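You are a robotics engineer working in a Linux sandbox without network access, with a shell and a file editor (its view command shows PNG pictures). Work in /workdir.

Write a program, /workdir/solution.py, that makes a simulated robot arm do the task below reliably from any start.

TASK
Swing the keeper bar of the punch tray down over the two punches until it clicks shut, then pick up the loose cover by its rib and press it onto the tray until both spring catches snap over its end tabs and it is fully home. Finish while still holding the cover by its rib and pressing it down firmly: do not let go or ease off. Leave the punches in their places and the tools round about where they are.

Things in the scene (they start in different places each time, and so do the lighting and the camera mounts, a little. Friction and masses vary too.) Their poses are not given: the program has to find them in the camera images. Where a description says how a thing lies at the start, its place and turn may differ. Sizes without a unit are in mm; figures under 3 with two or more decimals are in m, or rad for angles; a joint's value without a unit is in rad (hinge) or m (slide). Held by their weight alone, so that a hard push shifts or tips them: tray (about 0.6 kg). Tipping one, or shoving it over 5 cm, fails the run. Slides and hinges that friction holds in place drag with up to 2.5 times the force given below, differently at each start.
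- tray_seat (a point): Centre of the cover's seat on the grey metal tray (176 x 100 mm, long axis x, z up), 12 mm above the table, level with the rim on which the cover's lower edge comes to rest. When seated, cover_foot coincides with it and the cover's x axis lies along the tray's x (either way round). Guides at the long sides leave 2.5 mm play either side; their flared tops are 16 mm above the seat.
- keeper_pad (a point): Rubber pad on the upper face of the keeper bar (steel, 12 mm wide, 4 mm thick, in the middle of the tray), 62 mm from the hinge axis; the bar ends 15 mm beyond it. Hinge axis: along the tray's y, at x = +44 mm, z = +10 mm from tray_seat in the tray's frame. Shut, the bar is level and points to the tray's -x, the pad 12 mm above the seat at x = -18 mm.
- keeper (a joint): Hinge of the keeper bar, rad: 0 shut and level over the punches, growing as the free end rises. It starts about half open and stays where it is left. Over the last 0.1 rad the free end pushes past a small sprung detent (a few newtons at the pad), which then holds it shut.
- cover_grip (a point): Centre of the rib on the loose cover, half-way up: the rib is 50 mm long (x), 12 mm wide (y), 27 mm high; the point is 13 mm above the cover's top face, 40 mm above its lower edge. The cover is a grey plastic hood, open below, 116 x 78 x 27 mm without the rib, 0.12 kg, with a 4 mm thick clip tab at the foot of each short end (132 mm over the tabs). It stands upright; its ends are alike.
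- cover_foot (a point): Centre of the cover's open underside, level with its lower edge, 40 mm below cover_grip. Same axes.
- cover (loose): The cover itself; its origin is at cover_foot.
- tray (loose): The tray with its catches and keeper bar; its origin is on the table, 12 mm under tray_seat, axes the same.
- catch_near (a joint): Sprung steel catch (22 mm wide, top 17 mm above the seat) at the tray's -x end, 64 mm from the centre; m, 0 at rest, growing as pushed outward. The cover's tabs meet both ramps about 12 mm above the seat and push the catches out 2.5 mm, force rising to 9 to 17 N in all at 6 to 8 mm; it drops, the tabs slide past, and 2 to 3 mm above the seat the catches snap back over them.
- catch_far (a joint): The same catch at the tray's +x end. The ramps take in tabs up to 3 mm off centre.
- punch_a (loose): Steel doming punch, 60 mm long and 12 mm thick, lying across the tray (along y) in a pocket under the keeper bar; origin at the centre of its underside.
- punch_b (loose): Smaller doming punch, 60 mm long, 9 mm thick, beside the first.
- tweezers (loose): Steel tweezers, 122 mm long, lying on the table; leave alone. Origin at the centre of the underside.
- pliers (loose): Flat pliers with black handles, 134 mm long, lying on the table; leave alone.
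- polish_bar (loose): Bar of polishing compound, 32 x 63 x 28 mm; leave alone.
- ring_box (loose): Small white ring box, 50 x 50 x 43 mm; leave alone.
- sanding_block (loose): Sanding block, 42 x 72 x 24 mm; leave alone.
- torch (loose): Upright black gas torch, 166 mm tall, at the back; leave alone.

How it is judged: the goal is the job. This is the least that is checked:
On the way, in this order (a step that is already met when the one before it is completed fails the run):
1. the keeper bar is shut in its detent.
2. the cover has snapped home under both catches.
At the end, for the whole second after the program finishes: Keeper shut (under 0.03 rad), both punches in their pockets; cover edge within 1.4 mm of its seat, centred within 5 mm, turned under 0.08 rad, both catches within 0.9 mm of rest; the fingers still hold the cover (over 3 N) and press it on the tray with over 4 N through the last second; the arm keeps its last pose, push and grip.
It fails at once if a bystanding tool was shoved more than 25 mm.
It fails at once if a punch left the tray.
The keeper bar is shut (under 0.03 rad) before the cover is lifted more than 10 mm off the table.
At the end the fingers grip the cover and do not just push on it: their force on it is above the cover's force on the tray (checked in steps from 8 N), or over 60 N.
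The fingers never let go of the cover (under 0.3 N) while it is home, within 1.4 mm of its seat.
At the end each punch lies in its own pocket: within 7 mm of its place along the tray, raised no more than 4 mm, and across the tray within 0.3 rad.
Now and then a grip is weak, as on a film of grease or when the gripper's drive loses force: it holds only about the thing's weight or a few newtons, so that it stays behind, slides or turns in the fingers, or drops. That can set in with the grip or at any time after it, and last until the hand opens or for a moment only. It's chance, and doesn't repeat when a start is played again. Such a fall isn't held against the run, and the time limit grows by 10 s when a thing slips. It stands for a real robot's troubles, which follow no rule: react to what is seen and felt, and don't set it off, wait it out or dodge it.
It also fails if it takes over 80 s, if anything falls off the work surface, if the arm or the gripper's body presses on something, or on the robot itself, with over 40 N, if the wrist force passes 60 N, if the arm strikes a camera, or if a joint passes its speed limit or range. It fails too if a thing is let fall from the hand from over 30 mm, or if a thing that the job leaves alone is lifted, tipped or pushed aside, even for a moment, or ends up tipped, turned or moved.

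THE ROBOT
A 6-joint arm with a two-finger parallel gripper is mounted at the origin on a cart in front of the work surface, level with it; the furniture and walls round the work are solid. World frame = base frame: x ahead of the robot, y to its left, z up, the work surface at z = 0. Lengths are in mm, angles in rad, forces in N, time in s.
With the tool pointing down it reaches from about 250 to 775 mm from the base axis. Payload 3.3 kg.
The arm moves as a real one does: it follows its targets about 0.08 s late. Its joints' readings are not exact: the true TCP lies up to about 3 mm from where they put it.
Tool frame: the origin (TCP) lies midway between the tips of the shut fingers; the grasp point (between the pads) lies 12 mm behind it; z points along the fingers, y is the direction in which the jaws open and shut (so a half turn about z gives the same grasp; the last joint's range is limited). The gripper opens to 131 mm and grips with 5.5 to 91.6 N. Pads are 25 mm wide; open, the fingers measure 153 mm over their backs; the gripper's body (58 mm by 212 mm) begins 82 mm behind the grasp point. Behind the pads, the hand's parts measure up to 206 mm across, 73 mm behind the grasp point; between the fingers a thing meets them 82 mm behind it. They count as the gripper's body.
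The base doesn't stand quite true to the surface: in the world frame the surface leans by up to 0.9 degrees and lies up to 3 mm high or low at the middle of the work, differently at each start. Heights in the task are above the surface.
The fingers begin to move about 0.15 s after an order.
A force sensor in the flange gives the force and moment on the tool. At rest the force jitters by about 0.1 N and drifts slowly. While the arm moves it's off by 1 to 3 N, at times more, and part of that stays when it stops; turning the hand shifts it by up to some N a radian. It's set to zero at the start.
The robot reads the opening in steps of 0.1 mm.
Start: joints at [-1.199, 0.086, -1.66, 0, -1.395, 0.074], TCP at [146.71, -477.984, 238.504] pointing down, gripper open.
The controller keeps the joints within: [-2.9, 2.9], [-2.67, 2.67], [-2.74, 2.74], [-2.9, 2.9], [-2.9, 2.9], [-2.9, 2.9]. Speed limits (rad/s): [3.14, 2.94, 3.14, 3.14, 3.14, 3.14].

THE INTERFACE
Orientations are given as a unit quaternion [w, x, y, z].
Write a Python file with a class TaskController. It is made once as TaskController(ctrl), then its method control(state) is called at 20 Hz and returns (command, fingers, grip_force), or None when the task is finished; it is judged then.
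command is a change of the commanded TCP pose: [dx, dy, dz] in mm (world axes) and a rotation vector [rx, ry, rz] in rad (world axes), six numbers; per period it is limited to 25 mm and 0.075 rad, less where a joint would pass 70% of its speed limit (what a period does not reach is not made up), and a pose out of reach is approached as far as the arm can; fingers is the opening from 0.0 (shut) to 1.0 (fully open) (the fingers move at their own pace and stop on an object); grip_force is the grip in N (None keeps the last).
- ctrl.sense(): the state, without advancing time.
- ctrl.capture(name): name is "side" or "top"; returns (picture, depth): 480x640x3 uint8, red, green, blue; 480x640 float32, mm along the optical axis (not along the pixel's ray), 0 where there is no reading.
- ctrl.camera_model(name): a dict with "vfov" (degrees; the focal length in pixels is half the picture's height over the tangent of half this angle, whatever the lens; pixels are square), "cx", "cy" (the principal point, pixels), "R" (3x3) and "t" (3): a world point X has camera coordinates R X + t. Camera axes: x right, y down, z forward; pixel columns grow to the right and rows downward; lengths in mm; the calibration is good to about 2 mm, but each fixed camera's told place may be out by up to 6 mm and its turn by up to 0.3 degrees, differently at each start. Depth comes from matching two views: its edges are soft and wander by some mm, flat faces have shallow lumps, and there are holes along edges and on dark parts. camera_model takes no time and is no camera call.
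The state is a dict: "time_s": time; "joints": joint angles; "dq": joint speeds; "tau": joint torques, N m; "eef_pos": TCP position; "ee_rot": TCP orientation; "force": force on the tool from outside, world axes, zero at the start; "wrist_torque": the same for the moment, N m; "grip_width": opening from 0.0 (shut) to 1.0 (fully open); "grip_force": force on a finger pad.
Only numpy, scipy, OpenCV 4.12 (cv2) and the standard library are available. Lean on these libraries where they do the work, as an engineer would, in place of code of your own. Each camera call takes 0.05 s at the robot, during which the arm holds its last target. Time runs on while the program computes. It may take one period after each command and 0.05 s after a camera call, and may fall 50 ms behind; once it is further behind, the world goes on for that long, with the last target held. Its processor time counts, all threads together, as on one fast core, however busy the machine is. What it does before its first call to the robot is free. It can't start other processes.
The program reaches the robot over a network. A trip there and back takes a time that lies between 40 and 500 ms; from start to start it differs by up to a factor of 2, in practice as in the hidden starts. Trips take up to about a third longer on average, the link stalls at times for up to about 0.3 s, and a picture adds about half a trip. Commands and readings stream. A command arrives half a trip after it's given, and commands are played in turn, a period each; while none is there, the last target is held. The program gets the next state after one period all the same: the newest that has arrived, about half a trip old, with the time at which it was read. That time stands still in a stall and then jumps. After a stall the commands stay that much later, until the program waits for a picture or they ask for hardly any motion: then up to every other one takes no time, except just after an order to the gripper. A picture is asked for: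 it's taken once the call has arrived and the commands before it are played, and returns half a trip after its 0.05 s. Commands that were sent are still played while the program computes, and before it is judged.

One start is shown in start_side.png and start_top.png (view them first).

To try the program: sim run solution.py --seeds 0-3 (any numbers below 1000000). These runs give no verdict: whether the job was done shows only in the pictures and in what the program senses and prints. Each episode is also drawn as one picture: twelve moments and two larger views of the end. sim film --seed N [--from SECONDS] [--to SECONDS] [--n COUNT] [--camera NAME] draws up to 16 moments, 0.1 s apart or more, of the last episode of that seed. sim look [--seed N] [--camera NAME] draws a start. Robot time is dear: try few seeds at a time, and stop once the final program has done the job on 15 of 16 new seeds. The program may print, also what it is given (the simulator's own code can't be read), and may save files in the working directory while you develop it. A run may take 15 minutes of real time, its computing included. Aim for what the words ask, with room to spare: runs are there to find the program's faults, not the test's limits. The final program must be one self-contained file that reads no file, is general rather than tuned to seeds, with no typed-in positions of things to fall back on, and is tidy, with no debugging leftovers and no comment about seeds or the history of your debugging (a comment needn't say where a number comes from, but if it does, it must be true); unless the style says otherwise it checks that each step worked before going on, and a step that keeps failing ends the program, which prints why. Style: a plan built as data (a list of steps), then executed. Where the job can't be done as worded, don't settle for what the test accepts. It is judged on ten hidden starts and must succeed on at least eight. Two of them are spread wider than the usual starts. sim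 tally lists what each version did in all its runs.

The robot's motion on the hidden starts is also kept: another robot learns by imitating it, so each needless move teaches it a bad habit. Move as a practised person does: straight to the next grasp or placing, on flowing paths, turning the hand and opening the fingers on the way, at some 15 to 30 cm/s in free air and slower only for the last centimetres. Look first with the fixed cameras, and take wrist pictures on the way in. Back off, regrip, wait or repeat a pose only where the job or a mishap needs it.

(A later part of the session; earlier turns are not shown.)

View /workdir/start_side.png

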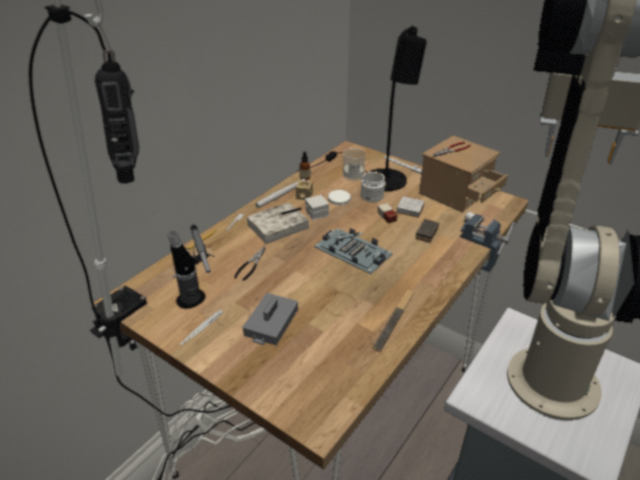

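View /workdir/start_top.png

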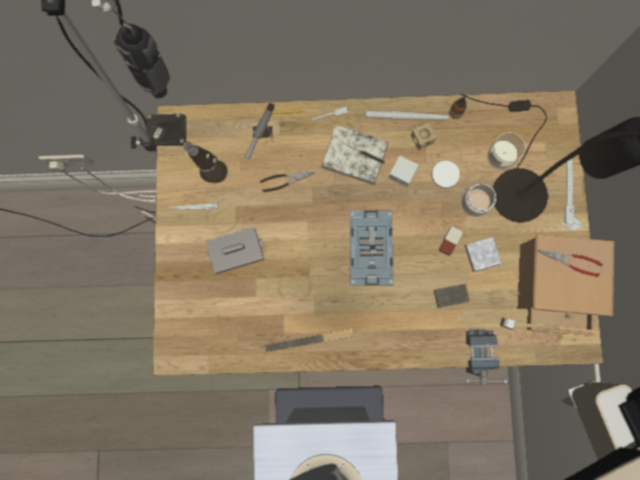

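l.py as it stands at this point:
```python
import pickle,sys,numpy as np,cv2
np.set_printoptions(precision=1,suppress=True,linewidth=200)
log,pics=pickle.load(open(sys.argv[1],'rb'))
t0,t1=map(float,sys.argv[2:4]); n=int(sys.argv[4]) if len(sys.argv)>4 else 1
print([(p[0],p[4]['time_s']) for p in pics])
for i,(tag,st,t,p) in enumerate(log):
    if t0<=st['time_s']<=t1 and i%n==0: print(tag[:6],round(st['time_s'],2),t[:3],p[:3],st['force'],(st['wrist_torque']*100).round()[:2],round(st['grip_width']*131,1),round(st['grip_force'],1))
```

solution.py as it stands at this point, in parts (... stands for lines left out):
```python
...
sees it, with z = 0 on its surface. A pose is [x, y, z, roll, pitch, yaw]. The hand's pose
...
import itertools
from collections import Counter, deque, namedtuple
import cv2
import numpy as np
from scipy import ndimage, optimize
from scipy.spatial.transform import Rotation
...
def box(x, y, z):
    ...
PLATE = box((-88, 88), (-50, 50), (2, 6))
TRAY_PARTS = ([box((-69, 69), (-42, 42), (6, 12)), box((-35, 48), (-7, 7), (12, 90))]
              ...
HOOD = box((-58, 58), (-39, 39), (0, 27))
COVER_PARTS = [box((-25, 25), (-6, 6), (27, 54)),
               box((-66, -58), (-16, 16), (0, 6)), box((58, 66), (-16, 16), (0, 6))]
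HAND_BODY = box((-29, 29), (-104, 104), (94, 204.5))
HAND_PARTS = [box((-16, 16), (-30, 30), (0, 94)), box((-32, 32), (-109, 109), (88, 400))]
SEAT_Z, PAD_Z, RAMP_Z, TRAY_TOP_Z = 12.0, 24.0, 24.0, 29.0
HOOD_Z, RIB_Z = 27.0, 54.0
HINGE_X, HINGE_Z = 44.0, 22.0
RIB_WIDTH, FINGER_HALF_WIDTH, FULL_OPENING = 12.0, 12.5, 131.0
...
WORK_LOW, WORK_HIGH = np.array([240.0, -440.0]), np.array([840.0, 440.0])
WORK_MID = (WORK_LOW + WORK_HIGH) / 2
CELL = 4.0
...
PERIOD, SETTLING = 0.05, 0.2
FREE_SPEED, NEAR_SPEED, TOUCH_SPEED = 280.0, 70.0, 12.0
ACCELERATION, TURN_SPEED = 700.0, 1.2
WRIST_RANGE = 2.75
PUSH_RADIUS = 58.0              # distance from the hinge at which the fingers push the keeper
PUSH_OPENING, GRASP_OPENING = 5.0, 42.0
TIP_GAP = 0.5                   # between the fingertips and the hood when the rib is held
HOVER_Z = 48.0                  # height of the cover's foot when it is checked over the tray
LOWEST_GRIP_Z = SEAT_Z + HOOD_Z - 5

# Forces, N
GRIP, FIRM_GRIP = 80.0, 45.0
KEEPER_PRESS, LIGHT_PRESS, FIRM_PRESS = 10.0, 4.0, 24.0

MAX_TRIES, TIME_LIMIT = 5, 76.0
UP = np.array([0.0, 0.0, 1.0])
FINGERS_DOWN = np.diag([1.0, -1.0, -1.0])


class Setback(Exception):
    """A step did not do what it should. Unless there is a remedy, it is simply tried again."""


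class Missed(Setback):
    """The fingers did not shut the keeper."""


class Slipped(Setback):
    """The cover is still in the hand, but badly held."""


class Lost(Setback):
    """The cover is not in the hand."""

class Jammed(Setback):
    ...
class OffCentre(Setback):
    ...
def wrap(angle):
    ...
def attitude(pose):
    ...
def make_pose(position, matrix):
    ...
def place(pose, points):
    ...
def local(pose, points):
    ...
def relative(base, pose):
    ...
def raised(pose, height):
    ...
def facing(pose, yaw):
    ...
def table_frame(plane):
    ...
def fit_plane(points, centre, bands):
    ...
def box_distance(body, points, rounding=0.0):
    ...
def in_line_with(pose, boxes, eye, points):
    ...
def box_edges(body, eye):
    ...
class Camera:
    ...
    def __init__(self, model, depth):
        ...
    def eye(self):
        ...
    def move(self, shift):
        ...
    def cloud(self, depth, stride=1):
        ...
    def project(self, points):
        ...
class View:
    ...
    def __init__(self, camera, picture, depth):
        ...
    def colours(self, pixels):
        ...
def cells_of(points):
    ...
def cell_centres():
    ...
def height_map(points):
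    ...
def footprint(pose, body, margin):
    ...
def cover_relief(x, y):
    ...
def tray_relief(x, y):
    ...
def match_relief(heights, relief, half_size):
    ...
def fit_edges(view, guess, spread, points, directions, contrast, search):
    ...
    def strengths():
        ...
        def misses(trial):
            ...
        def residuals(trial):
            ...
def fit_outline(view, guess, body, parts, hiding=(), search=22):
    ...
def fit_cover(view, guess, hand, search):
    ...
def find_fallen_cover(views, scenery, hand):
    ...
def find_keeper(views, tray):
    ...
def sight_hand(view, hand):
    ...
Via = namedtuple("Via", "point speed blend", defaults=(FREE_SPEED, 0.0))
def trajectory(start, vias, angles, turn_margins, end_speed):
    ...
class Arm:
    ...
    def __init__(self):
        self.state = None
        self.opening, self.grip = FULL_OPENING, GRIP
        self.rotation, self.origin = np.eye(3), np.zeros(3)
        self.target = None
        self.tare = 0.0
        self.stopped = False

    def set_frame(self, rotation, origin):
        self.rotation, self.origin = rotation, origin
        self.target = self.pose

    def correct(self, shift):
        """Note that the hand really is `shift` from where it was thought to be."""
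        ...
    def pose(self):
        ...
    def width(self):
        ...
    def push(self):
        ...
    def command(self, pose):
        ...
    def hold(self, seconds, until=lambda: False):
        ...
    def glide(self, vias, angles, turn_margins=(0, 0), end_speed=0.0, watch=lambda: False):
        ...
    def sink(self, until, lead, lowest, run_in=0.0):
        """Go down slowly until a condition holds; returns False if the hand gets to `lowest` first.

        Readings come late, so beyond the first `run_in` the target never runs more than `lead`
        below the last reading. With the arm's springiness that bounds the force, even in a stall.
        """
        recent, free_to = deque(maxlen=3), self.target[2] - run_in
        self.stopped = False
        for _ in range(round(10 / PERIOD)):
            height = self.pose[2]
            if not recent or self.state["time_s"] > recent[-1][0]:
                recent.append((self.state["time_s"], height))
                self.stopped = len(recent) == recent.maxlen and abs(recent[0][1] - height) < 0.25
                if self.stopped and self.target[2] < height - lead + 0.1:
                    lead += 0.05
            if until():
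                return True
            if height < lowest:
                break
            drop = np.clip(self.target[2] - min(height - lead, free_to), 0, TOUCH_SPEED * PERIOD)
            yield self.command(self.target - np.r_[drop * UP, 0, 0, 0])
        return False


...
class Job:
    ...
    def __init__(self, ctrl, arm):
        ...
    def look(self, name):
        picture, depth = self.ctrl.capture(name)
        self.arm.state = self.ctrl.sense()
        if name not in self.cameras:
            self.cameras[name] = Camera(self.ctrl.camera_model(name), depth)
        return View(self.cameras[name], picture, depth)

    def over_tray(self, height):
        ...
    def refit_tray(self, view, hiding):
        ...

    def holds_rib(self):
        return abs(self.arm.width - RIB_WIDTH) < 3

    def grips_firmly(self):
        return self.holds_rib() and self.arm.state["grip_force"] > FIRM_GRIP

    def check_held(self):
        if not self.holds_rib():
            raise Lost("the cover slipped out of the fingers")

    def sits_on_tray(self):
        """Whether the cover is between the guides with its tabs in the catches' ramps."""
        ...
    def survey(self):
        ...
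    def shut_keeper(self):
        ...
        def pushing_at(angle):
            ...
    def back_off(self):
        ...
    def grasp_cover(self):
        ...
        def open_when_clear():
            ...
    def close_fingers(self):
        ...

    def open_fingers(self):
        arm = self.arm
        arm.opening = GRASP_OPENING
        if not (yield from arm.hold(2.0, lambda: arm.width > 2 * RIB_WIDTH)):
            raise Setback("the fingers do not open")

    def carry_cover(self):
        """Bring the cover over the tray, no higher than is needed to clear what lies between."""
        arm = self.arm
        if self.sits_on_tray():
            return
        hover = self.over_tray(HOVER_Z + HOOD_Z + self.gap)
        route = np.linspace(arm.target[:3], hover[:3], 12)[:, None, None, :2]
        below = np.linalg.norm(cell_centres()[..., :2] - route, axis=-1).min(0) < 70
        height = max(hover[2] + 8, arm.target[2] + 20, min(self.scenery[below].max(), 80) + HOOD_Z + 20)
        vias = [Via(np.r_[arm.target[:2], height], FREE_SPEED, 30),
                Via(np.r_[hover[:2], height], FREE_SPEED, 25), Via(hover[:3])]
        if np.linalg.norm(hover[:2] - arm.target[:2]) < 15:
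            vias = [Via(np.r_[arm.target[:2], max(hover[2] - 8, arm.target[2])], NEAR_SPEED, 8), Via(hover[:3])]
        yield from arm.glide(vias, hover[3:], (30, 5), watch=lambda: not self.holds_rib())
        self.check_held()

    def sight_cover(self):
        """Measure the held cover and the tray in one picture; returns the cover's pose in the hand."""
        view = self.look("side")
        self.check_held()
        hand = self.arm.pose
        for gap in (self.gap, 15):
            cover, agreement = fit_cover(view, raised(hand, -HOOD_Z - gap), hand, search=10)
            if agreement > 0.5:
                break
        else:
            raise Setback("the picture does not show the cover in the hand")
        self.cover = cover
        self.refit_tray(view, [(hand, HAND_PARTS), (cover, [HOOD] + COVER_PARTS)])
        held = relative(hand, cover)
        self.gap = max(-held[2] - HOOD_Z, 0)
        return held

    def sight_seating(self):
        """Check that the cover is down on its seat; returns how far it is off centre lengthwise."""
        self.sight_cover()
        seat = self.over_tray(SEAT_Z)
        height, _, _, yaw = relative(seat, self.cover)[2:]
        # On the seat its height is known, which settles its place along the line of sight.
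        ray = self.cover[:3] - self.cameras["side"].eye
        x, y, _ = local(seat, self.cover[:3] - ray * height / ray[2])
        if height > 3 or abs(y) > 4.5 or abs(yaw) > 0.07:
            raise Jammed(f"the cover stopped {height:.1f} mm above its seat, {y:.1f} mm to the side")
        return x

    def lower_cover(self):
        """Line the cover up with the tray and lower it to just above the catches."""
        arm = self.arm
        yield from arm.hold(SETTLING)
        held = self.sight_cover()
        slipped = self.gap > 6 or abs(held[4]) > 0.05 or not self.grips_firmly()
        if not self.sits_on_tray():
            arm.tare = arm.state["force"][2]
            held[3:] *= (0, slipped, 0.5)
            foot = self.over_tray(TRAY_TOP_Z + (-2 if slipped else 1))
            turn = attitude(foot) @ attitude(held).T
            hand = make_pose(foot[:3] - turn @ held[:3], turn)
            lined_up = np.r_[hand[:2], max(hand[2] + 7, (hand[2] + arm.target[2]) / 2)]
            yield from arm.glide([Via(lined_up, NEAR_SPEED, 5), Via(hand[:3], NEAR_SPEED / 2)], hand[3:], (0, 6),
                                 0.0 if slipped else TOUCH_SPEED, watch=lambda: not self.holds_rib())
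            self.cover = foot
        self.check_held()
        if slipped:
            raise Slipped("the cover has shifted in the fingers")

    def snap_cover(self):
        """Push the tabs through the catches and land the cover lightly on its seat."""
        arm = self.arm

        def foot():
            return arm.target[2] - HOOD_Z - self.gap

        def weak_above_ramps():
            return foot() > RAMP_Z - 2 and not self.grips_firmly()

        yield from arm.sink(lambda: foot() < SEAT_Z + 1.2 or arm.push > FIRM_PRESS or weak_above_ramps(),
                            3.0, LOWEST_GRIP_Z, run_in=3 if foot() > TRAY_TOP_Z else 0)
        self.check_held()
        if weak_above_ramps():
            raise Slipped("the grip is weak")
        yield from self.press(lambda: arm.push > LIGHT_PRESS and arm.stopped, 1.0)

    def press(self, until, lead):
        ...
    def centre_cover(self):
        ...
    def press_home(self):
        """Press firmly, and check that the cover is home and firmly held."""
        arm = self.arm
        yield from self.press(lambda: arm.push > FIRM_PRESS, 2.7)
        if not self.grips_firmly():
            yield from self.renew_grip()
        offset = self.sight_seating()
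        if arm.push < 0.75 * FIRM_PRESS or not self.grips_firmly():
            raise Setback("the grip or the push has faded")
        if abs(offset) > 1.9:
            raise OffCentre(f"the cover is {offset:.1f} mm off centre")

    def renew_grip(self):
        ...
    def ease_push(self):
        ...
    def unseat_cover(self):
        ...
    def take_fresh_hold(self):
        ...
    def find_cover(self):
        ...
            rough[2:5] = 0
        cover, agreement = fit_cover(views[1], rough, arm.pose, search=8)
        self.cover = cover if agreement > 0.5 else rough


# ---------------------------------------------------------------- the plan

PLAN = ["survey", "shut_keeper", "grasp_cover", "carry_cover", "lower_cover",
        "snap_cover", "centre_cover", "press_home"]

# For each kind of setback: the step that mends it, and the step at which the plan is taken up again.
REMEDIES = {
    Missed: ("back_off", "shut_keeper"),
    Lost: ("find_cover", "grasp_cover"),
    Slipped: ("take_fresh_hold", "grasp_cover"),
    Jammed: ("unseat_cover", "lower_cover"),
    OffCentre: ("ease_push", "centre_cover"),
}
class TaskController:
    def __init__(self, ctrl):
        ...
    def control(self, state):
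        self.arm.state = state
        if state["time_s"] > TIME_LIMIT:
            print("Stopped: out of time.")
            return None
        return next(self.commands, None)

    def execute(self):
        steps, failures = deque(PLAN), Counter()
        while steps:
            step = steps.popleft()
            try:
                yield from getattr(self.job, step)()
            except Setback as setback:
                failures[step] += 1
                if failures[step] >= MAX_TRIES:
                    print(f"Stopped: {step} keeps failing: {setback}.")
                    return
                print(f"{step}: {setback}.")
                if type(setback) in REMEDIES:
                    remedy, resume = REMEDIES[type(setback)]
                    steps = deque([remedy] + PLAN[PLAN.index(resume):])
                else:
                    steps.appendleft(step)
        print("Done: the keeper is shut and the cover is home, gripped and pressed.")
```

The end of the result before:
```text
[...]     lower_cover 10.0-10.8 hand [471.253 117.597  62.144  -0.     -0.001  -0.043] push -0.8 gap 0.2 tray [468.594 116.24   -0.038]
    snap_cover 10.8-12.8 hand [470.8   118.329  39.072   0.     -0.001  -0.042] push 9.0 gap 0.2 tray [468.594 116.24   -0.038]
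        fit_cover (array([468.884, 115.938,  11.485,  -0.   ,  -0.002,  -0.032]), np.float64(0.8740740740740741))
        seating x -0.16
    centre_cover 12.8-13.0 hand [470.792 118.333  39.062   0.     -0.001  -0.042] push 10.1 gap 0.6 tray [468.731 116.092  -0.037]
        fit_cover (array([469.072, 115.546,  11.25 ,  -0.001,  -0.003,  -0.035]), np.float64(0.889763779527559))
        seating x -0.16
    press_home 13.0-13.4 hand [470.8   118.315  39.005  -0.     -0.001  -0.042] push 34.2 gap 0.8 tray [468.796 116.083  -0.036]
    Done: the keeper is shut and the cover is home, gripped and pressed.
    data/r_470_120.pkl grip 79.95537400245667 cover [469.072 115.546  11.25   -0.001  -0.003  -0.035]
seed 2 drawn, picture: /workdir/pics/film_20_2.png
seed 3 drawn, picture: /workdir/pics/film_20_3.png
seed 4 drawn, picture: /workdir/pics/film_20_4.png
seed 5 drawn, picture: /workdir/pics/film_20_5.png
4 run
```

```bash
cd /workdir; python3 l.py data/r_490_90.pkl 12.3 15.1;  python3 l.py data/r_530_210.pkl 13.2 15.1; python3 l.py data/r_490_90.pkl 7.4 8.2
```

```text
[('survey', 0.1167), ('survey', 0.325), ('shut_keeper', 5.3), ('find_cover', 8.95), ('find_cover', 9.1), ('lower_cover', 12.375), ('centre_cover', 14.725), ('press_home', 14.9833)]
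lower_ 12.38 [489.4  90.4  74.6] [489.5  89.9  76.7] [ 2.4 -0.9 -0.6] [-2. -7.] 11.7 79.8
lower_ 12.52 [489.5  90.4  72.1] [489.5  89.9  76.3] [ 2.5 -0.7 -1. ] [-2. -7.] 11.7 79.8
lower_ 12.57 [489.7  90.4  68.6] [489.5  89.9  76.2] [ 2.2 -0.8 -0.7] [-2. -6.] 11.7 79.8
lower_ 12.62 [489.8  90.4  65.2] [489.7  90.   76. ] [ 2.2 -0.6 -0.3] [-4. -3.] 11.7 79.8
lower_ 12.67 [489.8  90.4  62. ] [490.3  90.1  75.1] [ 2.6 -0.5  0.3] [-3. -7.] 11.8 25.3
lower_ 12.72 [489.8  90.4  60.1] [490.8  90.3  72.7] [ 2.1 -0.4  0.4] [-3. -9.] 12.0 8.3
lower_ 12.77 [489.8  90.4  58.3] [490.8  90.3  69.2] [ 2.7 -0.4 -0.3] [ -1. -10.] 11.7 80.0
lower_ 12.82 [489.8  90.4  57. ] [490.3  90.2  65.2] [ 3.1 -0.3 -1.1] [-2. -9.] 11.7 80.0
snap_c 12.87 [489.8  90.4  56.4] [489.6  90.   61.5] [ 2.3 -0.3 -1.9] [-1. -7.] 11.7 80.0
snap_c 12.92 [489.8  90.4  55.8] [489.1  89.9  59.1] [ 1.7 -1.1 -1.2] [-4. -3.] 11.7 80.0
snap_c 12.97 [489.8  90.4  55.2] [489.1  89.9  57.5] [ 2.1 -0.8 -0.8] [-3. -6.] 11.7 80.0
snap_c 13.02 [489.8  90.4  54.6] [489.4  89.9  56.6] [ 2.3 -0.3 -0.9] [-1. -7.] 11.7 80.0
snap_c 13.07 [489.8  90.4  54. ] [489.6  90.   56.2] [ 2.2 -0.8 -1. ] [-2. -7.] 11.7 80.0
snap_c 13.12 [489.8  90.4  53.4] [489.8  90.1  56. ] [ 2.2 -0.8 -0.9] [-3. -7.] 11.7 80.0
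snap_c 13.17 [489.8  90.4  52.8] [490.   90.1  55.6] [ 2.2 -0.6 -0.8] [-2. -7.] 11.7 80.0
snap_c 13.22 [489.8  90.4  52.2] [490.1  90.2  55.2] [ 2.3 -0.4 -0.8] [-2. -7.] 11.7 80.0
snap_c 13.27 [489.8  90.4  51.6] [490.1  90.1  54.6] [ 2.1 -0.5 -0.1] [-3. -6.] 11.7 80.0
snap_c 13.32 [489.8  90.4  51. ] [490.1  90.1  54. ] [ 1.8 -0.2  2.8] [-1. -2.] 11.7 80.0
snap_c 13.37 [489.8  90.4  50.6] [490.2  90.1  53.6] [ 1.6 -0.6  5. ] [-12.   4.] 11.7 80.0
snap_c 13.42 [489.8  90.4  50.2] [490.4  90.2  53.2] [ 1.4 -0.4  5.6] [-9.  9.] 11.7 80.0
snap_c 13.47 [489.8  90.4  49.7] [490.5  90.2  52.7] [ 1.6 -0.7  6.3] [-3. 12.] 11.7 80.0
snap_c 13.52 [489.8  90.4  49.2] [490.5  90.2  52.2] [ 1.4 -0.6  6.9] [ 2. 13.] 11.7 80.0
snap_c 13.57 [489.8  90.4  48.8] [490.5  90.2  51.8] [ 1.4 -0.5  7.2] [ 1. 13.] 11.7 80.0
snap_c 13.62 [489.8  90.4  48.4] [490.6  90.2  51.4] [ 1.  -0.5  8.4] [-3. 19.] 11.7 80.0
snap_c 13.67 [489.8  90.4  48.1] [490.7  90.3  51.1] [ 0.8 -0.5 10.2] [-6. 20.] 11.7 80.0
snap_c 13.72 [489.8  90.4  47.8] [490.8  90.3  50.8] [ 0.6 -0.8  8.5] [-10.  18.] 11.7 80.0
snap_c 13.77 [489.8  90.4  47.4] [490.8  90.3  50.4] [ 0.1 -0.3  8.4] [ 2. 16.] 11.7 80.0
snap_c 13.82 [489.8  90.4  46.9] [490.7  90.3  49.9] [ 1.1 -0.1  5.1] [13. 12.] 11.7 80.0
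snap_c 13.87 [489.8  90.4  46.3] [490.5  90.2  49.2] [1.6 0.  1.8] [20. 11.] 11.7 80.0
snap_c 13.92 [489.8  90.4  45.7] [490.2  90.2  48.5] [ 2.1 -0.3  1.5] [10.  1.] 11.7 80.0
snap_c 13.97 [489.8  90.4  45.1] [490.1  90.1  47.9] [ 2.4 -0.3  1.6] [ 3. -4.] 11.7 80.0
snap_c 14.02 [489.8  90.4  44.5] [490.   90.1  47.3] [ 2.3 -0.7  2.2] [ -2. -10.] 11.7 80.0
snap_c 14.07 [489.8  90.4  43.9] [490.   90.1  46.6] [ 2.8 -0.7  1.5] [-4. -7.] 11.7 80.0
snap_c 14.12 [489.8  90.4  43.3] [490.   90.1  46. ] [ 2.7 -0.5 -0.3] [ -1. -11.] 11.7 80.0
snap_c 14.17 [489.8  90.4  42.7] [489.8  90.   45.2] [ 3.3 -0.6 -3.8] [  1. -22.] 11.7 80.0
snap_c 14.22 [489.8  90.4  42.1] [489.3  89.9  44.2] [-0.4 -0.1 -4. ] [10. 42.] 11.7 80.0
snap_c 14.27 [489.8  90.4  41.5] [489.   89.9  43.4] [ 2.1 -0.6 -1.6] [-3. -4.] 11.7 80.0
snap_c 14.32 [489.8  90.4  40.9] [489.3  90.   43. ] [ 2.1 -0.6 -0.9] [-1. -7.] 11.7 80.0
snap_c 14.37 [489.8  90.4  40.3] [489.5  90.1  42.9] [-0.2 -1.5 14.2] [-3. 49.] 11.7 80.0
snap_c 14.42 [489.8  90.4  39.9] [489.5  90.1  42.9] [-1.6 -1.9 15.9] [-14.  71.] 11.7 80.0
snap_c 14.47 [489.8  90.4  39.9] [489.8  90.2  42.9] [-2.2 -1.8 21.3] [-7. 93.] 11.7 80.0
snap_c 14.52 [489.8  90.4  39.9] [489.9  90.2  42.9] [-4.3 -1.4 30.7] [ -7. 140.] 11.7 80.0
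press_ 14.98 [489.8  90.4  39.9] [489.9  90.2  42.9] [-5.8 -1.6 34.7] [-10. 178.] 11.7 80.0
[('survey', 0.1417), ('survey', 0.3333), ('shut_keeper', 6.0917), ('lower_cover', 11.4083), ('centre_cover', 13.9667), ('press_home', 14.95)]
snap_c 13.22 [527.7 214.1  44.7] [528.4 214.2  47.7] [-4.5 -0.8  5.8] [-10.  38.] 11.7 79.9
snap_c 13.28 [527.7 214.1  44.1] [528.1 214.1  47.1] [-4.1 -1.2  2. ] [-2. 50.] 11.7 79.9
snap_c 13.32 [527.7 214.1  43.5] [527.8 214.   46.4] [-3.2 -0.6  2. ] [-3. 38.] 11.7 79.9
snap_c 13.38 [527.7 214.1  42.9] [527.7 213.9  45.7] [-1.8 -0.5  1.9] [-7. 27.] 11.7 79.9
snap_c 13.43 [527.7 214.1  42.3] [527.7 213.9  45.2] [-2.6 -0.5  1.3] [-6. 25.] 11.7 79.9
snap_c 13.47 [527.7 214.1  41.7] [527.7 213.9  44.6] [-2.4 -0.6 -0.2] [-2. 21.] 11.7 79.9
snap_c 13.53 [527.7 214.1  41.1] [527.5 213.9  43.8] [-2.4 -0.6 -4.4] [-1. 11.] 11.7 79.9
snap_c 13.57 [527.7 214.1  41.1] [527.2 213.7  42.9] [-1.2 -0.1 -2.5] [-1. -3.] 11.7 79.9
snap_c 13.62 [527.7 214.1  41.1] [527.4 213.8  42.3] [-0.7 -0.6 -1.5] [-0.  2.] 11.7 79.9
snap_c 13.68 [527.7 214.1  41. ] [527.5 213.9  42. ] [-0.9 -1.5  4.3] [-23.  31.] 11.7 79.9
snap_c 13.72 [527.7 214.1  40.8] [527.6 213.9  41.8] [-1.3 -1.7  7.1] [-29.  51.] 11.7 79.9
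centre 13.97 [528.1 214.2  40.8] [527.6 213.9  41.8] [-2.5 -1.6  6.8] [-22.  81.] 11.7 79.9
centre 14.11 [528.6 214.4  40.8] [527.6 213.9  41.8] [-2.5 -1.4  6.7] [-22.  80.] 11.7 79.9
centre 14.16 [529.1 214.5  40.8] [527.7 213.9  41.8] [-2.5 -1.4  7. ] [-21.  83.] 11.7 79.9
centre 14.21 [529.5 214.6  40.8] [527.6 213.9  41.8] [-2.7 -1.6  7.1] [-21.  81.] 11.7 79.9
centre 14.26 [530.  214.7  40.8] [527.7 213.9  41.7] [-0.3 -1.9 11.3] [-26.  39.] 11.7 80.0
centre 14.31 [530.4 214.8  40.8] [527.8 213.8  41.5] [-0.3 -1.3 17.4] [-5. 67.] 11.7 80.0
centre 14.36 [530.4 214.8  40.8] [528.  213.9  41.5] [-5.5 -2.7 20.9] [-28. 178.] 11.7 80.0
centre 14.41 [530.4 214.8  40.8] [528.4 214.1  41.5] [-6.2 -2.4 20.8] [-13. 199.] 11.7 80.0
centre 14.46 [530.4 214.8  40.8] [528.9 214.4  41.5] [-6.4 -2.  20.6] [-13. 201.] 11.7 80.0
centre 14.51 [530.4 214.8  40.8] [529.4 214.6  41.5] [-6.5 -1.7 20.9] [-13. 204.] 11.7 80.0
press_ 14.56 [530.4 214.8  40.2] [529.6 214.7  41.5] [-6.7 -2.1 21. ] [-16. 208.] 11.7 80.0
press_ 14.61 [530.4 214.8  39.6] [529.6 214.7  41.5] [-6.7 -1.9 21.3] [-15. 209.] 11.7 80.0
press_ 14.66 [530.4 214.8  39. ] [529.6 214.8  41.5] [-7.  -2.1 21.3] [-16. 209.] 11.7 80.0
press_ 14.71 [530.4 214.8  38.8] [529.6 214.8  41.5] [-7.  -2.1 21.2] [-17. 209.] 11.7 80.0
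press_ 14.95 [530.4 214.8  38.8] [529.7 214.8  41.4] [-13.4  -4.7  40. ] [-69. 338.] 11.7 80.1
[('survey', 0.1167), ('survey', 0.325), ('shut_keeper', 5.3), ('find_cover', 8.95), ('find_cover', 9.1), ('lower_cover', 12.375), ('centre_cover', 14.725), ('press_home', 14.9833)]
grasp_ 7.44 [593.4 -73.5  27.5] [593.3 -73.4  27.7] [ 2.4 -0.8 -0.3] [-0. -6.] 42.0 0.0
grasp_ 7.49 [593.4 -73.5  27.5] [593.3 -73.5  27.7] [ 2.6 -0.7 -0.1] [-2. -9.] 40.3 0.0
grasp_ 7.54 [593.4 -73.5  27.5] [593.3 -73.6  27.7] [ 2.7 -0.8 -0. ] [-1. -7.] 32.6 0.0
grasp_ 7.59 [593.4 -73.5  27.5] [593.4 -73.6  27.7] [ 2.3 -0.9 -0.1] [-2. -8.] 22.3 0.0
carry_ 7.64 [593.4 -73.5  28.6] [593.4 -73.7  27.7] [ 2.  -3.5  2.7] [-16.  -3.] 11.7 74.0
carry_ 7.69 [593.4 -73.5  30.9] [593.4 -73.7  27.7] [ 2.8 -0.7  1. ] [  5. -10.] 11.7 79.9
carry_ 7.74 [593.4 -73.5  35.2] [593.4 -73.7  27.7] [ 2.7 -0.7  0.7] [  5. -10.] 11.7 79.9
carry_ 7.79 [593.4 -73.5  41.1] [593.4 -73.7  27.7] [ 2.9 -0.4  1. ] [  8. -11.] 11.7 79.9
carry_ 7.84 [593.4 -73.5  48.8] [593.4 -73.7  27.7] [ 3.1 -0.7  0.3] [  6. -14.] 11.7 59.9
carry_ 7.89 [593.4 -73.4  56.9] [593.  -73.7  28.5] [ 4.4 -0.4 -2.2] [ -2. -21.] 12.0 11.7
carry_ 7.94 [592.8 -72.5  64.1] [591.  -73.6  31.1] [ 2.5  0.6 -2.7] [ 0. -8.] 12.0 7.8
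carry_ 7.99 [591.4 -70.3  71. ] [589.6 -73.5  36.7] [ 1.9  0.8 -3.1] [ 2. -5.] 12.0 7.4
carry_ 8.04 [589.  -66.5  76.7] [589.9 -73.5  45. ] [ 2.3 -0.8 -1.7] [ 0. -6.] 12.0 7.4
carry_ 8.09 [585.7 -61.3  80.7] [591.2 -73.6  54.7] [ 2.4 -2.3 -1.3] [-5. -9.] 9.1 0.0
carry_ 8.14 [583.  -57.1  82.2] [592.2 -73.7  64.2] [ 3.3 -2.6  1.2] [ -8. -15.] 3.1 0.0
carry_ 8.19 [581.5 -54.7  83. ] [591.9 -72.6  72.4] [ 2.3 -3.6 -0.2] [-14.  -6.] 1.1 0.0
```

```bash
cd /workdir; python3 - <<'E'
s=open('solution.py').read()
def R(a,b):
    global s
    assert s.count(a)==1,a
    s=s.replace(a,b)
def between(a,b,new):
    global s
    i=s.index(a); j=s.index(b,i); s=s[:i]+new+s[j:]
R("10.0, 4.0, 24.0","10.0, 4.0, 22.0")
R("arm.push > FIRM_PRESS, 2.7)","arm.push > FIRM_PRESS, 1.8)")
R('''class Slipped(Setback):''','''class Faltered(Setback):
    """The grip gave way, if only for a moment, so the cover may have moved in the hand."""


class Slipped(Setback):''')
R("        self.stopped = False\n\n    def set_frame","""        self.stopped = False
        self.least_grip = 0.0

    def update(self, state):
        self.state = state
        self.least_grip = min(self.least_grip, state["grip_force"])

    def set_frame""")
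R("self.arm.state = self.ctrl.sense()","self.arm.update(self.ctrl.sense())")
R("self.arm.state = state","self.arm.update(state)")
R("""    def check_held(self):""","""    def faltered(self):
        \"\"\"Whether the grip has given way since the cover was last sighted.\"\"\"
        return self.arm.least_grip < FIRM_GRIP

    def check_held(self):""")
R("""        hand = self.arm.pose
        for gap""","""        hand, self.arm.least_grip = self.arm.pose, self.arm.state["grip_force"]
        for gap""")
R("height, _, _, yaw = relative","height, roll, pitch, yaw = relative")
R("if height > 3 or abs(y) > 4.5 or abs(yaw) > 0.07:","if height > 3 or abs(y) > 4.5 or np.any(np.abs([roll, pitch, yaw]) > (0.04, 0.025, 0.07)):")
R('''f"the cover stopped {height:.1f} mm above its seat, {y:.1f} mm to the side")''','''f"the cover stopped {height:.1f} mm above its seat, {y:.1f} mm to the side "
                         f"and tilted by {np.hypot(roll, pitch):.2f} rad")''')
between("        slipped = self.gap > 6","        yield from self.press(lambda: arm.push > LIGHT",'''        if self.sits_on_tray() and self.cover[2] < RAMP_Z - 4:
            return      # already between the catches, where it must not be let go
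        slipped = self.gap > 6 or abs(held[4]) > 0.04 or not self.grips_firmly()
        if not self.sits_on_tray():
            arm.tare = arm.state["force"][2]
            held[3:] *= (0, slipped, 0.5)
            foot = self.over_tray(TRAY_TOP_Z + (-2 if slipped else 1))
            turn = attitude(foot) @ attitude(held).T
            hand = make_pose(foot[:3] - turn @ held[:3], turn)
            clearance = min(2 * np.linalg.norm(hand[:2] - arm.target[:2]), 7)
            lined_up = np.r_[hand[:2], max(hand[2] + clearance, (hand[2] + arm.target[2]) / 2)]
            yield from arm.glide([Via(lined_up, NEAR_SPEED, 5), Via(hand[:3], NEAR_SPEED / 2)], hand[3:], (0, 6),
                                 0.0 if slipped else TOUCH_SPEED, watch=lambda: self.faltered() and not slipped)
            self.cover = foot
        if slipped:
            yield from arm.hold(SETTLING)
            self.check_held()
            raise Slipped("the cover is badly held")

    def snap_cover(self):
        """Push the tabs through the catches and land the cover lightly on its seat."""
        arm = self.arm

        def foot():
            return arm.target[2] - HOOD_Z - self.gap

        def faltered_early():
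            return self.faltered() and foot() > RAMP_Z - 2

        yield from arm.sink(lambda: foot() < SEAT_Z + 1.2 or arm.push > FIRM_PRESS or faltered_early(),
                            2.8, LOWEST_GRIP_Z, run_in=3 if foot() > TRAY_TOP_Z else 0)
        self.check_held()
        if faltered_early():
            raise Faltered("the grip gave way")
''')
between("# For each kind of setback","class TaskController",'''# For each kind of setback: the steps that mend it, and the step at which the plan is taken up again.
REMEDIES = {
    Missed: (["back_off"], "shut_keeper"),
    Lost: (["find_cover"], "grasp_cover"),
    Faltered: ([], "lower_cover"),
    Slipped: (["take_fresh_hold"], "grasp_cover"),
    Jammed: (["unseat_cover"], "lower_cover"),
    OffCentre: (["ease_push"], "centre_cover"),
}


''')
R("deque([remedy] + PLAN","deque(remedy + PLAN")
open('solution.py','w').write(s)
E
cat > f_drop.py <<'E'
def FAULT(s, r):
    # drop the cover once when it is DIST from the tray centre
    a, j, m = s.arm, s.job, s.mem
    if s.tag == 'carry_cover' and 'n' not in m and np.linalg.norm(a.target[:2] - j.tray[:2]) < DIST: m['n'] = 4; print('INJECT drop')
    if m.get('n', 0) > 0: m['n'] -= 1; return r[0], 0.17, r[2]
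    return r
E
cat > f_tilt.py <<'E'
_g = Job.grasp_cover
def g2(s):
    if not hasattr(s, 'once'): s.once = 1; s.cover = s.cover + [4, 0, 9, 0, 0.15, 0]; print('INJECT tilt')
    yield from _g(s)
Job.grasp_cover = g2
E
cat > f_miss.py <<'E'
_k = Job.shut_keeper
def k2(s):
    if not hasattr(s, 'once'): s.once = 1; s.arm.correct(np.array([0, -15., 0])); print('INJECT miss')
    yield from _k(s)
Job.shut_keeper = k2
_l = Job.sight_cover
def l2(s):
    h = _l(s)
    if not hasattr(s, 'twice'): s.twice = 1; s.tray = s.tray + [9, 0, 0, 0, 0, 0]; print('INJECT jam')
    return h
Job.sight_cover = l2
def FAULT(s, r):
    a, m = s.arm, s.mem
    if s.tag == 'centre_cover' and hasattr(s.job, 'twice') and a.pose[2] < 43 and 'w' not in m: m['w'] = 1; print('INJECT weak')
    if m.get('w') == 1:
        if r[1] > 0.1: m['w'] = 0
        return r[0], r[1], 5.5
    return r
E
F='grep -v -e survey -e find_keeper'
(cat solution.py devtail.py f_drop.py; echo DIST=55) > devA.py; cat solution.py devtail.py f_tilt.py > devB.py; cat solution.py devtail.py f_miss.py > devC.py
sim run devA.py --seeds 6-6 | $F; sim run devB.py --seeds 7-7 | $F; sim run devC.py --seeds 5-5 | $F
```

```text
seed 6: ran (18.98 s, 0.54 s of it while the program computed)
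  peaks (forces smoothed over 0.04 s; joint_speed as a share of its limit): {'wrist_N': 31.6, 'joint_speed': 0.41}
  printed:
        sight_hand [-0.022  5.217 -1.928]
    shut_keeper 0.5-5.8 hand [520.463 232.949  23.017   0.     -0.001  -0.078] push 16.4 gap 0.5 tray [521.657 227.79   -0.078]
    grasp_cover 5.8-8.6 hand [562.677 -38.763  27.596  -0.001  -0.001  -1.47 ] push 1.7 gap 0.5 tray [521.657 227.79   -0.078]
    INJECT drop
    carry_cover 8.6-10.5 hand [524.13  214.029  86.468   0.     -0.006  -0.112] push -0.2 gap 0.5 tray [521.657 227.79   -0.078]
    carry_cover: the cover slipped out of the fingers.
        find_fallen_cover [519.827 192.733  14.564  -0.315  -0.061   2.924]
        fit_cover (array([523.801, 194.79 ,  14.857,  -0.316,  -0.058,   2.92 ]), np.float64(0.8523489932885906))
    find_cover 10.5-11.3 hand [523.61  220.293 126.982   0.001  -0.003  -0.099] push -0.0 gap 0.5 tray [521.657 227.79   -0.078]
    grasp_cover 11.3-12.8 hand [523.488 186.051  41.311   0.316   0.057  -0.222] push 6.1 gap 0.5 tray [521.657 227.79   -0.078]
    carry_cover 12.8-13.6 hand [522.34  229.298  84.402   0.01   -0.006  -0.076] push -0.4 gap 0.5 tray [521.657 227.79   -0.078]
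        fit_cover (array([521.006, 228.933,  50.793,   0.004,  -0.004,  -0.077]), np.float64(0.8650793650793651))
    lower_cover 13.6-14.4 hand [522.365 227.123  61.265  -0.001   0.     -0.071] push -0.8 gap 0.3 tray [521.526 227.349  -0.07 ]
    snap_cover 14.4-16.4 hand [522.697 227.099  39.619  -0.     -0.001  -0.07 ] push 5.4 gap 0.3 tray [521.526 227.349  -0.07 ]
        fit_cover (array([522.133, 226.615,  12.686,   0.001,  -0.002,  -0.072]), np.float64(0.928))
        seating x -2.52
    centre_cover 16.4-17.1 hand [524.12  227.48   39.059   0.     -0.001  -0.069] push 21.0 gap 0.0 tray [525.152 226.718  -0.066]
        fit_cover (array([523.894, 226.769,  12.158,  -0.   ,  -0.003,  -0.065]), np.float64(0.904))
        seating x -1.18
    press_home 17.1-17.6 hand [524.229 227.503  39.027  -0.     -0.001  -0.069] push 30.5 gap 0.0 tray [525.181 226.681  -0.068]
    Done: the keeper is shut and the cover is home, gripped and pressed.
    data/r_530_230.pkl grip 79.86234784126282 cover [523.894 226.769  12.158  -0.     -0.003  -0.065]
seed 6 drawn, picture: /workdir/pics/film_21_6.png
1 run
seed 7: ran (23.26 s, 0.82 s of it while the program computed)
  peaks (forces smoothed over 0.04 s; joint_speed as a share of its limit): {'wrist_N': 27.2, 'joint_speed': 0.39}
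  printed:
        sight_hand [ 1.194  4.46  -0.996]
    shut_keeper 0.6-5.9 hand [570.151 133.356  23.083   0.001  -0.001  -0.183] push 15.3 gap 0.5 tray [569.665 128.871  -0.184]
    INJECT tilt
    grasp_cover 5.9-8.3 hand [514.441 -27.032  36.137  -0.001   0.15   -1.13 ] push 0.1 gap 0.5 tray [569.665 128.871  -0.184]
    carry_cover 8.3-9.9 hand [568.598 126.968  85.476   0.002  -0.001  -0.192] push -0.3 gap 0.5 tray [569.665 128.871  -0.184]
        fit_cover (array([569.659, 129.099,  40.593,  -0.   ,  -0.168,  -0.164]), np.float64(0.8115942028985508))
    lower_cover 9.9-11.0 hand [576.223 127.309  59.754  -0.005   0.165  -0.192] push -0.5 gap 9.0 tray [569.544 128.857  -0.184]
    lower_cover: the cover is badly held.
        fit_cover (array([570.301, 126.277,  21.588,  -0.002,   0.006,  -0.168]), np.float64(0.9133333333333333))
    take_fresh_hold 11.0-11.7 hand [575.755 127.694  62.924  -0.002   0.165  -0.194] push 1.0 gap 9.0 tray [569.544 128.857  -0.184]
    grasp_cover 11.7-12.6 hand [570.713 125.362  50.735  -0.001   0.005  -0.17 ] push 5.3 gap 0.5 tray [569.544 128.857  -0.184]
    carry_cover 12.6-12.6 hand [570.713 125.362  50.735  -0.001   0.005  -0.17 ] push 5.3 gap 0.5 tray [569.544 128.857  -0.184]
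        fit_cover (array([568.568, 125.243,  21.957,  -0.002,   0.009,  -0.149]), np.float64(0.9781021897810219))
    lower_cover 12.6-13.4 hand [570.514 128.046  54.064  -0.001   0.002  -0.185] push -6.1 gap 0.9 tray [568.249 128.789  -0.179]
    snap_cover 13.4-15.8 hand [569.75  129.09   41.886  -0.001   0.     -0.188] push 5.3 gap 0.9 tray [568.249 128.789  -0.179]
        fit_cover (array([567.778, 128.393,  13.64 ,  -0.001,   0.003,  -0.171]), np.float64(0.9130434782608695))
        seating x 7.85
    centre_cover 15.8-16.8 hand [568.64  128.851  40.962   0.     -0.005  -0.19 ] push 10.8 gap 1.2 tray [561.456 129.499  -0.176]
        fit_cover (array([566.638, 128.107,  11.932,  -0.001,  -0.004,  -0.175]), np.float64(0.9202898550724637))
        seating x 5.30
    press_home 16.8-18.3 hand [568.302 129.1    40.369   0.001  -0.006  -0.189] push 20.5 gap 1.4 tray [561.435 129.481  -0.177]
    press_home: the cover is 5.3 mm off centre.
    ease_push 18.3-19.6 hand [568.248 129.066  40.31    0.001  -0.006  -0.189] push 21.4 gap 1.4 tray [561.435 129.481  -0.177]
        fit_cover (array([566.36 , 128.405,  12.172,  -0.002,  -0.004,  -0.174]), np.float64(0.8913043478260869))
        seating x 5.20
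    centre_cover 19.6-20.6 hand [564.489 129.176  40.236   0.     -0.007  -0.19 ] push 11.1 gap 1.1 tray [561.427 129.497  -0.177]
        fit_cover (array([562.6  , 128.584,  11.789,  -0.002,  -0.007,  -0.176]), np.float64(0.9130434782608695))
        seating x 1.10
    press_home 20.6-21.8 hand [564.285 129.288  39.941   0.     -0.007  -0.19 ] push 22.4 gap 1.1 tray [561.457 129.46   -0.176]
    Done: the keeper is shut and the cover is home, gripped and pressed.
    data/r_560_130.pkl grip 79.97134208679199 cover [562.6   128.584  11.789  -0.002  -0.007  -0.176]
seed 7 drawn, picture: /workdir/pics/film_22_7.png
1 run
seed 5: ran (23.29 s, 0.77 s of it while the program computed)
  peaks (forces smoothed over 0.04 s; joint_speed as a share of its limit): {'wrist_N': 25.27, 'joint_speed': 0.24}
  printed:
    INJECT miss
        sight_hand [ 2.314 18.327 -0.399]
    shut_keeper 0.5-6.4 hand [469.9   134.31   16.872   0.     -0.001  -0.038] push 24.6 gap 0.5 tray [469.215 115.322  -0.037]
    shut_keeper: the fingers stopped at (-0, 19, 18) mm, not on the shut keeper.
    back_off 6.4-7.2 hand [468.514 134.837  75.733  -0.      0.001  -0.036] push 1.2 gap 0.5 tray [469.215 115.322  -0.037]
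        sight_hand [0.274 1.231 0.28 ]
    shut_keeper 7.2-9.6 hand [468.702 116.382  22.82   -0.     -0.001  -0.037] push 19.7 gap 0.5 tray [468.732 114.502  -0.032]
    grasp_cover 9.6-12.1 hand [ 495.254 -135.036   27.627   -0.      -0.      -0.871] push 1.4 gap 0.5 tray [468.732 114.502  -0.032]
    carry_cover 12.1-13.8 hand [467.794 112.7    83.234   0.     -0.002  -0.033] push -0.3 gap 0.5 tray [468.732 114.502  -0.032]
        fit_cover (array([467.347, 112.422,  49.269,   0.001,  -0.003,  -0.023]), np.float64(0.9166666666666666))
    INJECT jam
    lower_cover 13.8-14.7 hand [479.315 117.375  60.564  -0.001   0.001  -0.035] push -1.1 gap 0.3 tray [477.715 114.499  -0.033]
    snap_cover 14.7-16.2 hand [482.204 116.932  52.953   0.001  -0.006  -0.037] push 22.9 gap 0.3 tray [477.715 114.499  -0.033]
        fit_cover (array([480.174, 114.798,  25.272,   0.002,  -0.009,  -0.036]), np.float64(0.8))
    centre_cover 16.2-16.3 hand [482.229 116.913  52.927   0.001  -0.006  -0.037] push 22.9 gap 0.6 tray [468.735 114.485  -0.032]
        fit_cover (array([480.383, 114.675,  25.081,   0.002,  -0.009,  -0.039]), np.float64(0.8))
    press_home 16.3-16.5 hand [482.232 116.911  52.928   0.001  -0.006  -0.037] push 23.1 gap 0.8 tray [468.662 114.455  -0.033]
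    press_home: the cover stopped 13.1 mm above its seat, -10.3 mm to the side and tilted by 0.01 rad.
    unseat_cover 16.5-18.2 hand [478.282 115.828  68.351  -0.002   0.003  -0.037] push 0.6 gap 0.8 tray [468.662 114.455  -0.033]
        fit_cover (array([478.6  , 114.115,  49.235,   0.   ,  -0.003,  -0.027]), np.float64(0.8636363636363636))
    lower_cover 18.2-19.1 hand [470.247 114.698  63.418  -0.001   0.     -0.041] push 0.2 gap 0.7 tray [468.666 114.474  -0.033]
    snap_cover 19.1-21.3 hand [470.307 116.819  39.176   0.     -0.     -0.038] push 11.2 gap 0.7 tray [468.666 114.474  -0.033]
        fit_cover (array([468.213, 114.287,  11.636,  -0.   ,  -0.   ,  -0.029]), np.float64(0.8740740740740741))
        seating x -0.62
    centre_cover 21.3-21.5 hand [470.308 116.811  39.173   0.     -0.     -0.038] push 12.3 gap 0.5 tray [468.614 114.427  -0.032]
        fit_cover (array([468.471, 113.854,  11.148,   0.   ,  -0.001,  -0.029]), np.float64(0.8962962962962963))
        seating x -0.61
    press_home 21.5-21.9 hand [470.303 116.81   39.142   0.     -0.     -0.038] push 24.0 gap 1.0 tray [468.577 114.388  -0.032]
    Done: the keeper is shut and the cover is home, gripped and pressed.
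    data/r_470_110.pkl grip 79.95512008666992 cover [468.471 113.854  11.148   0.     -0.001  -0.029]
seed 5 drawn, picture: /workdir/pics/film_23_5.png
1 run
```

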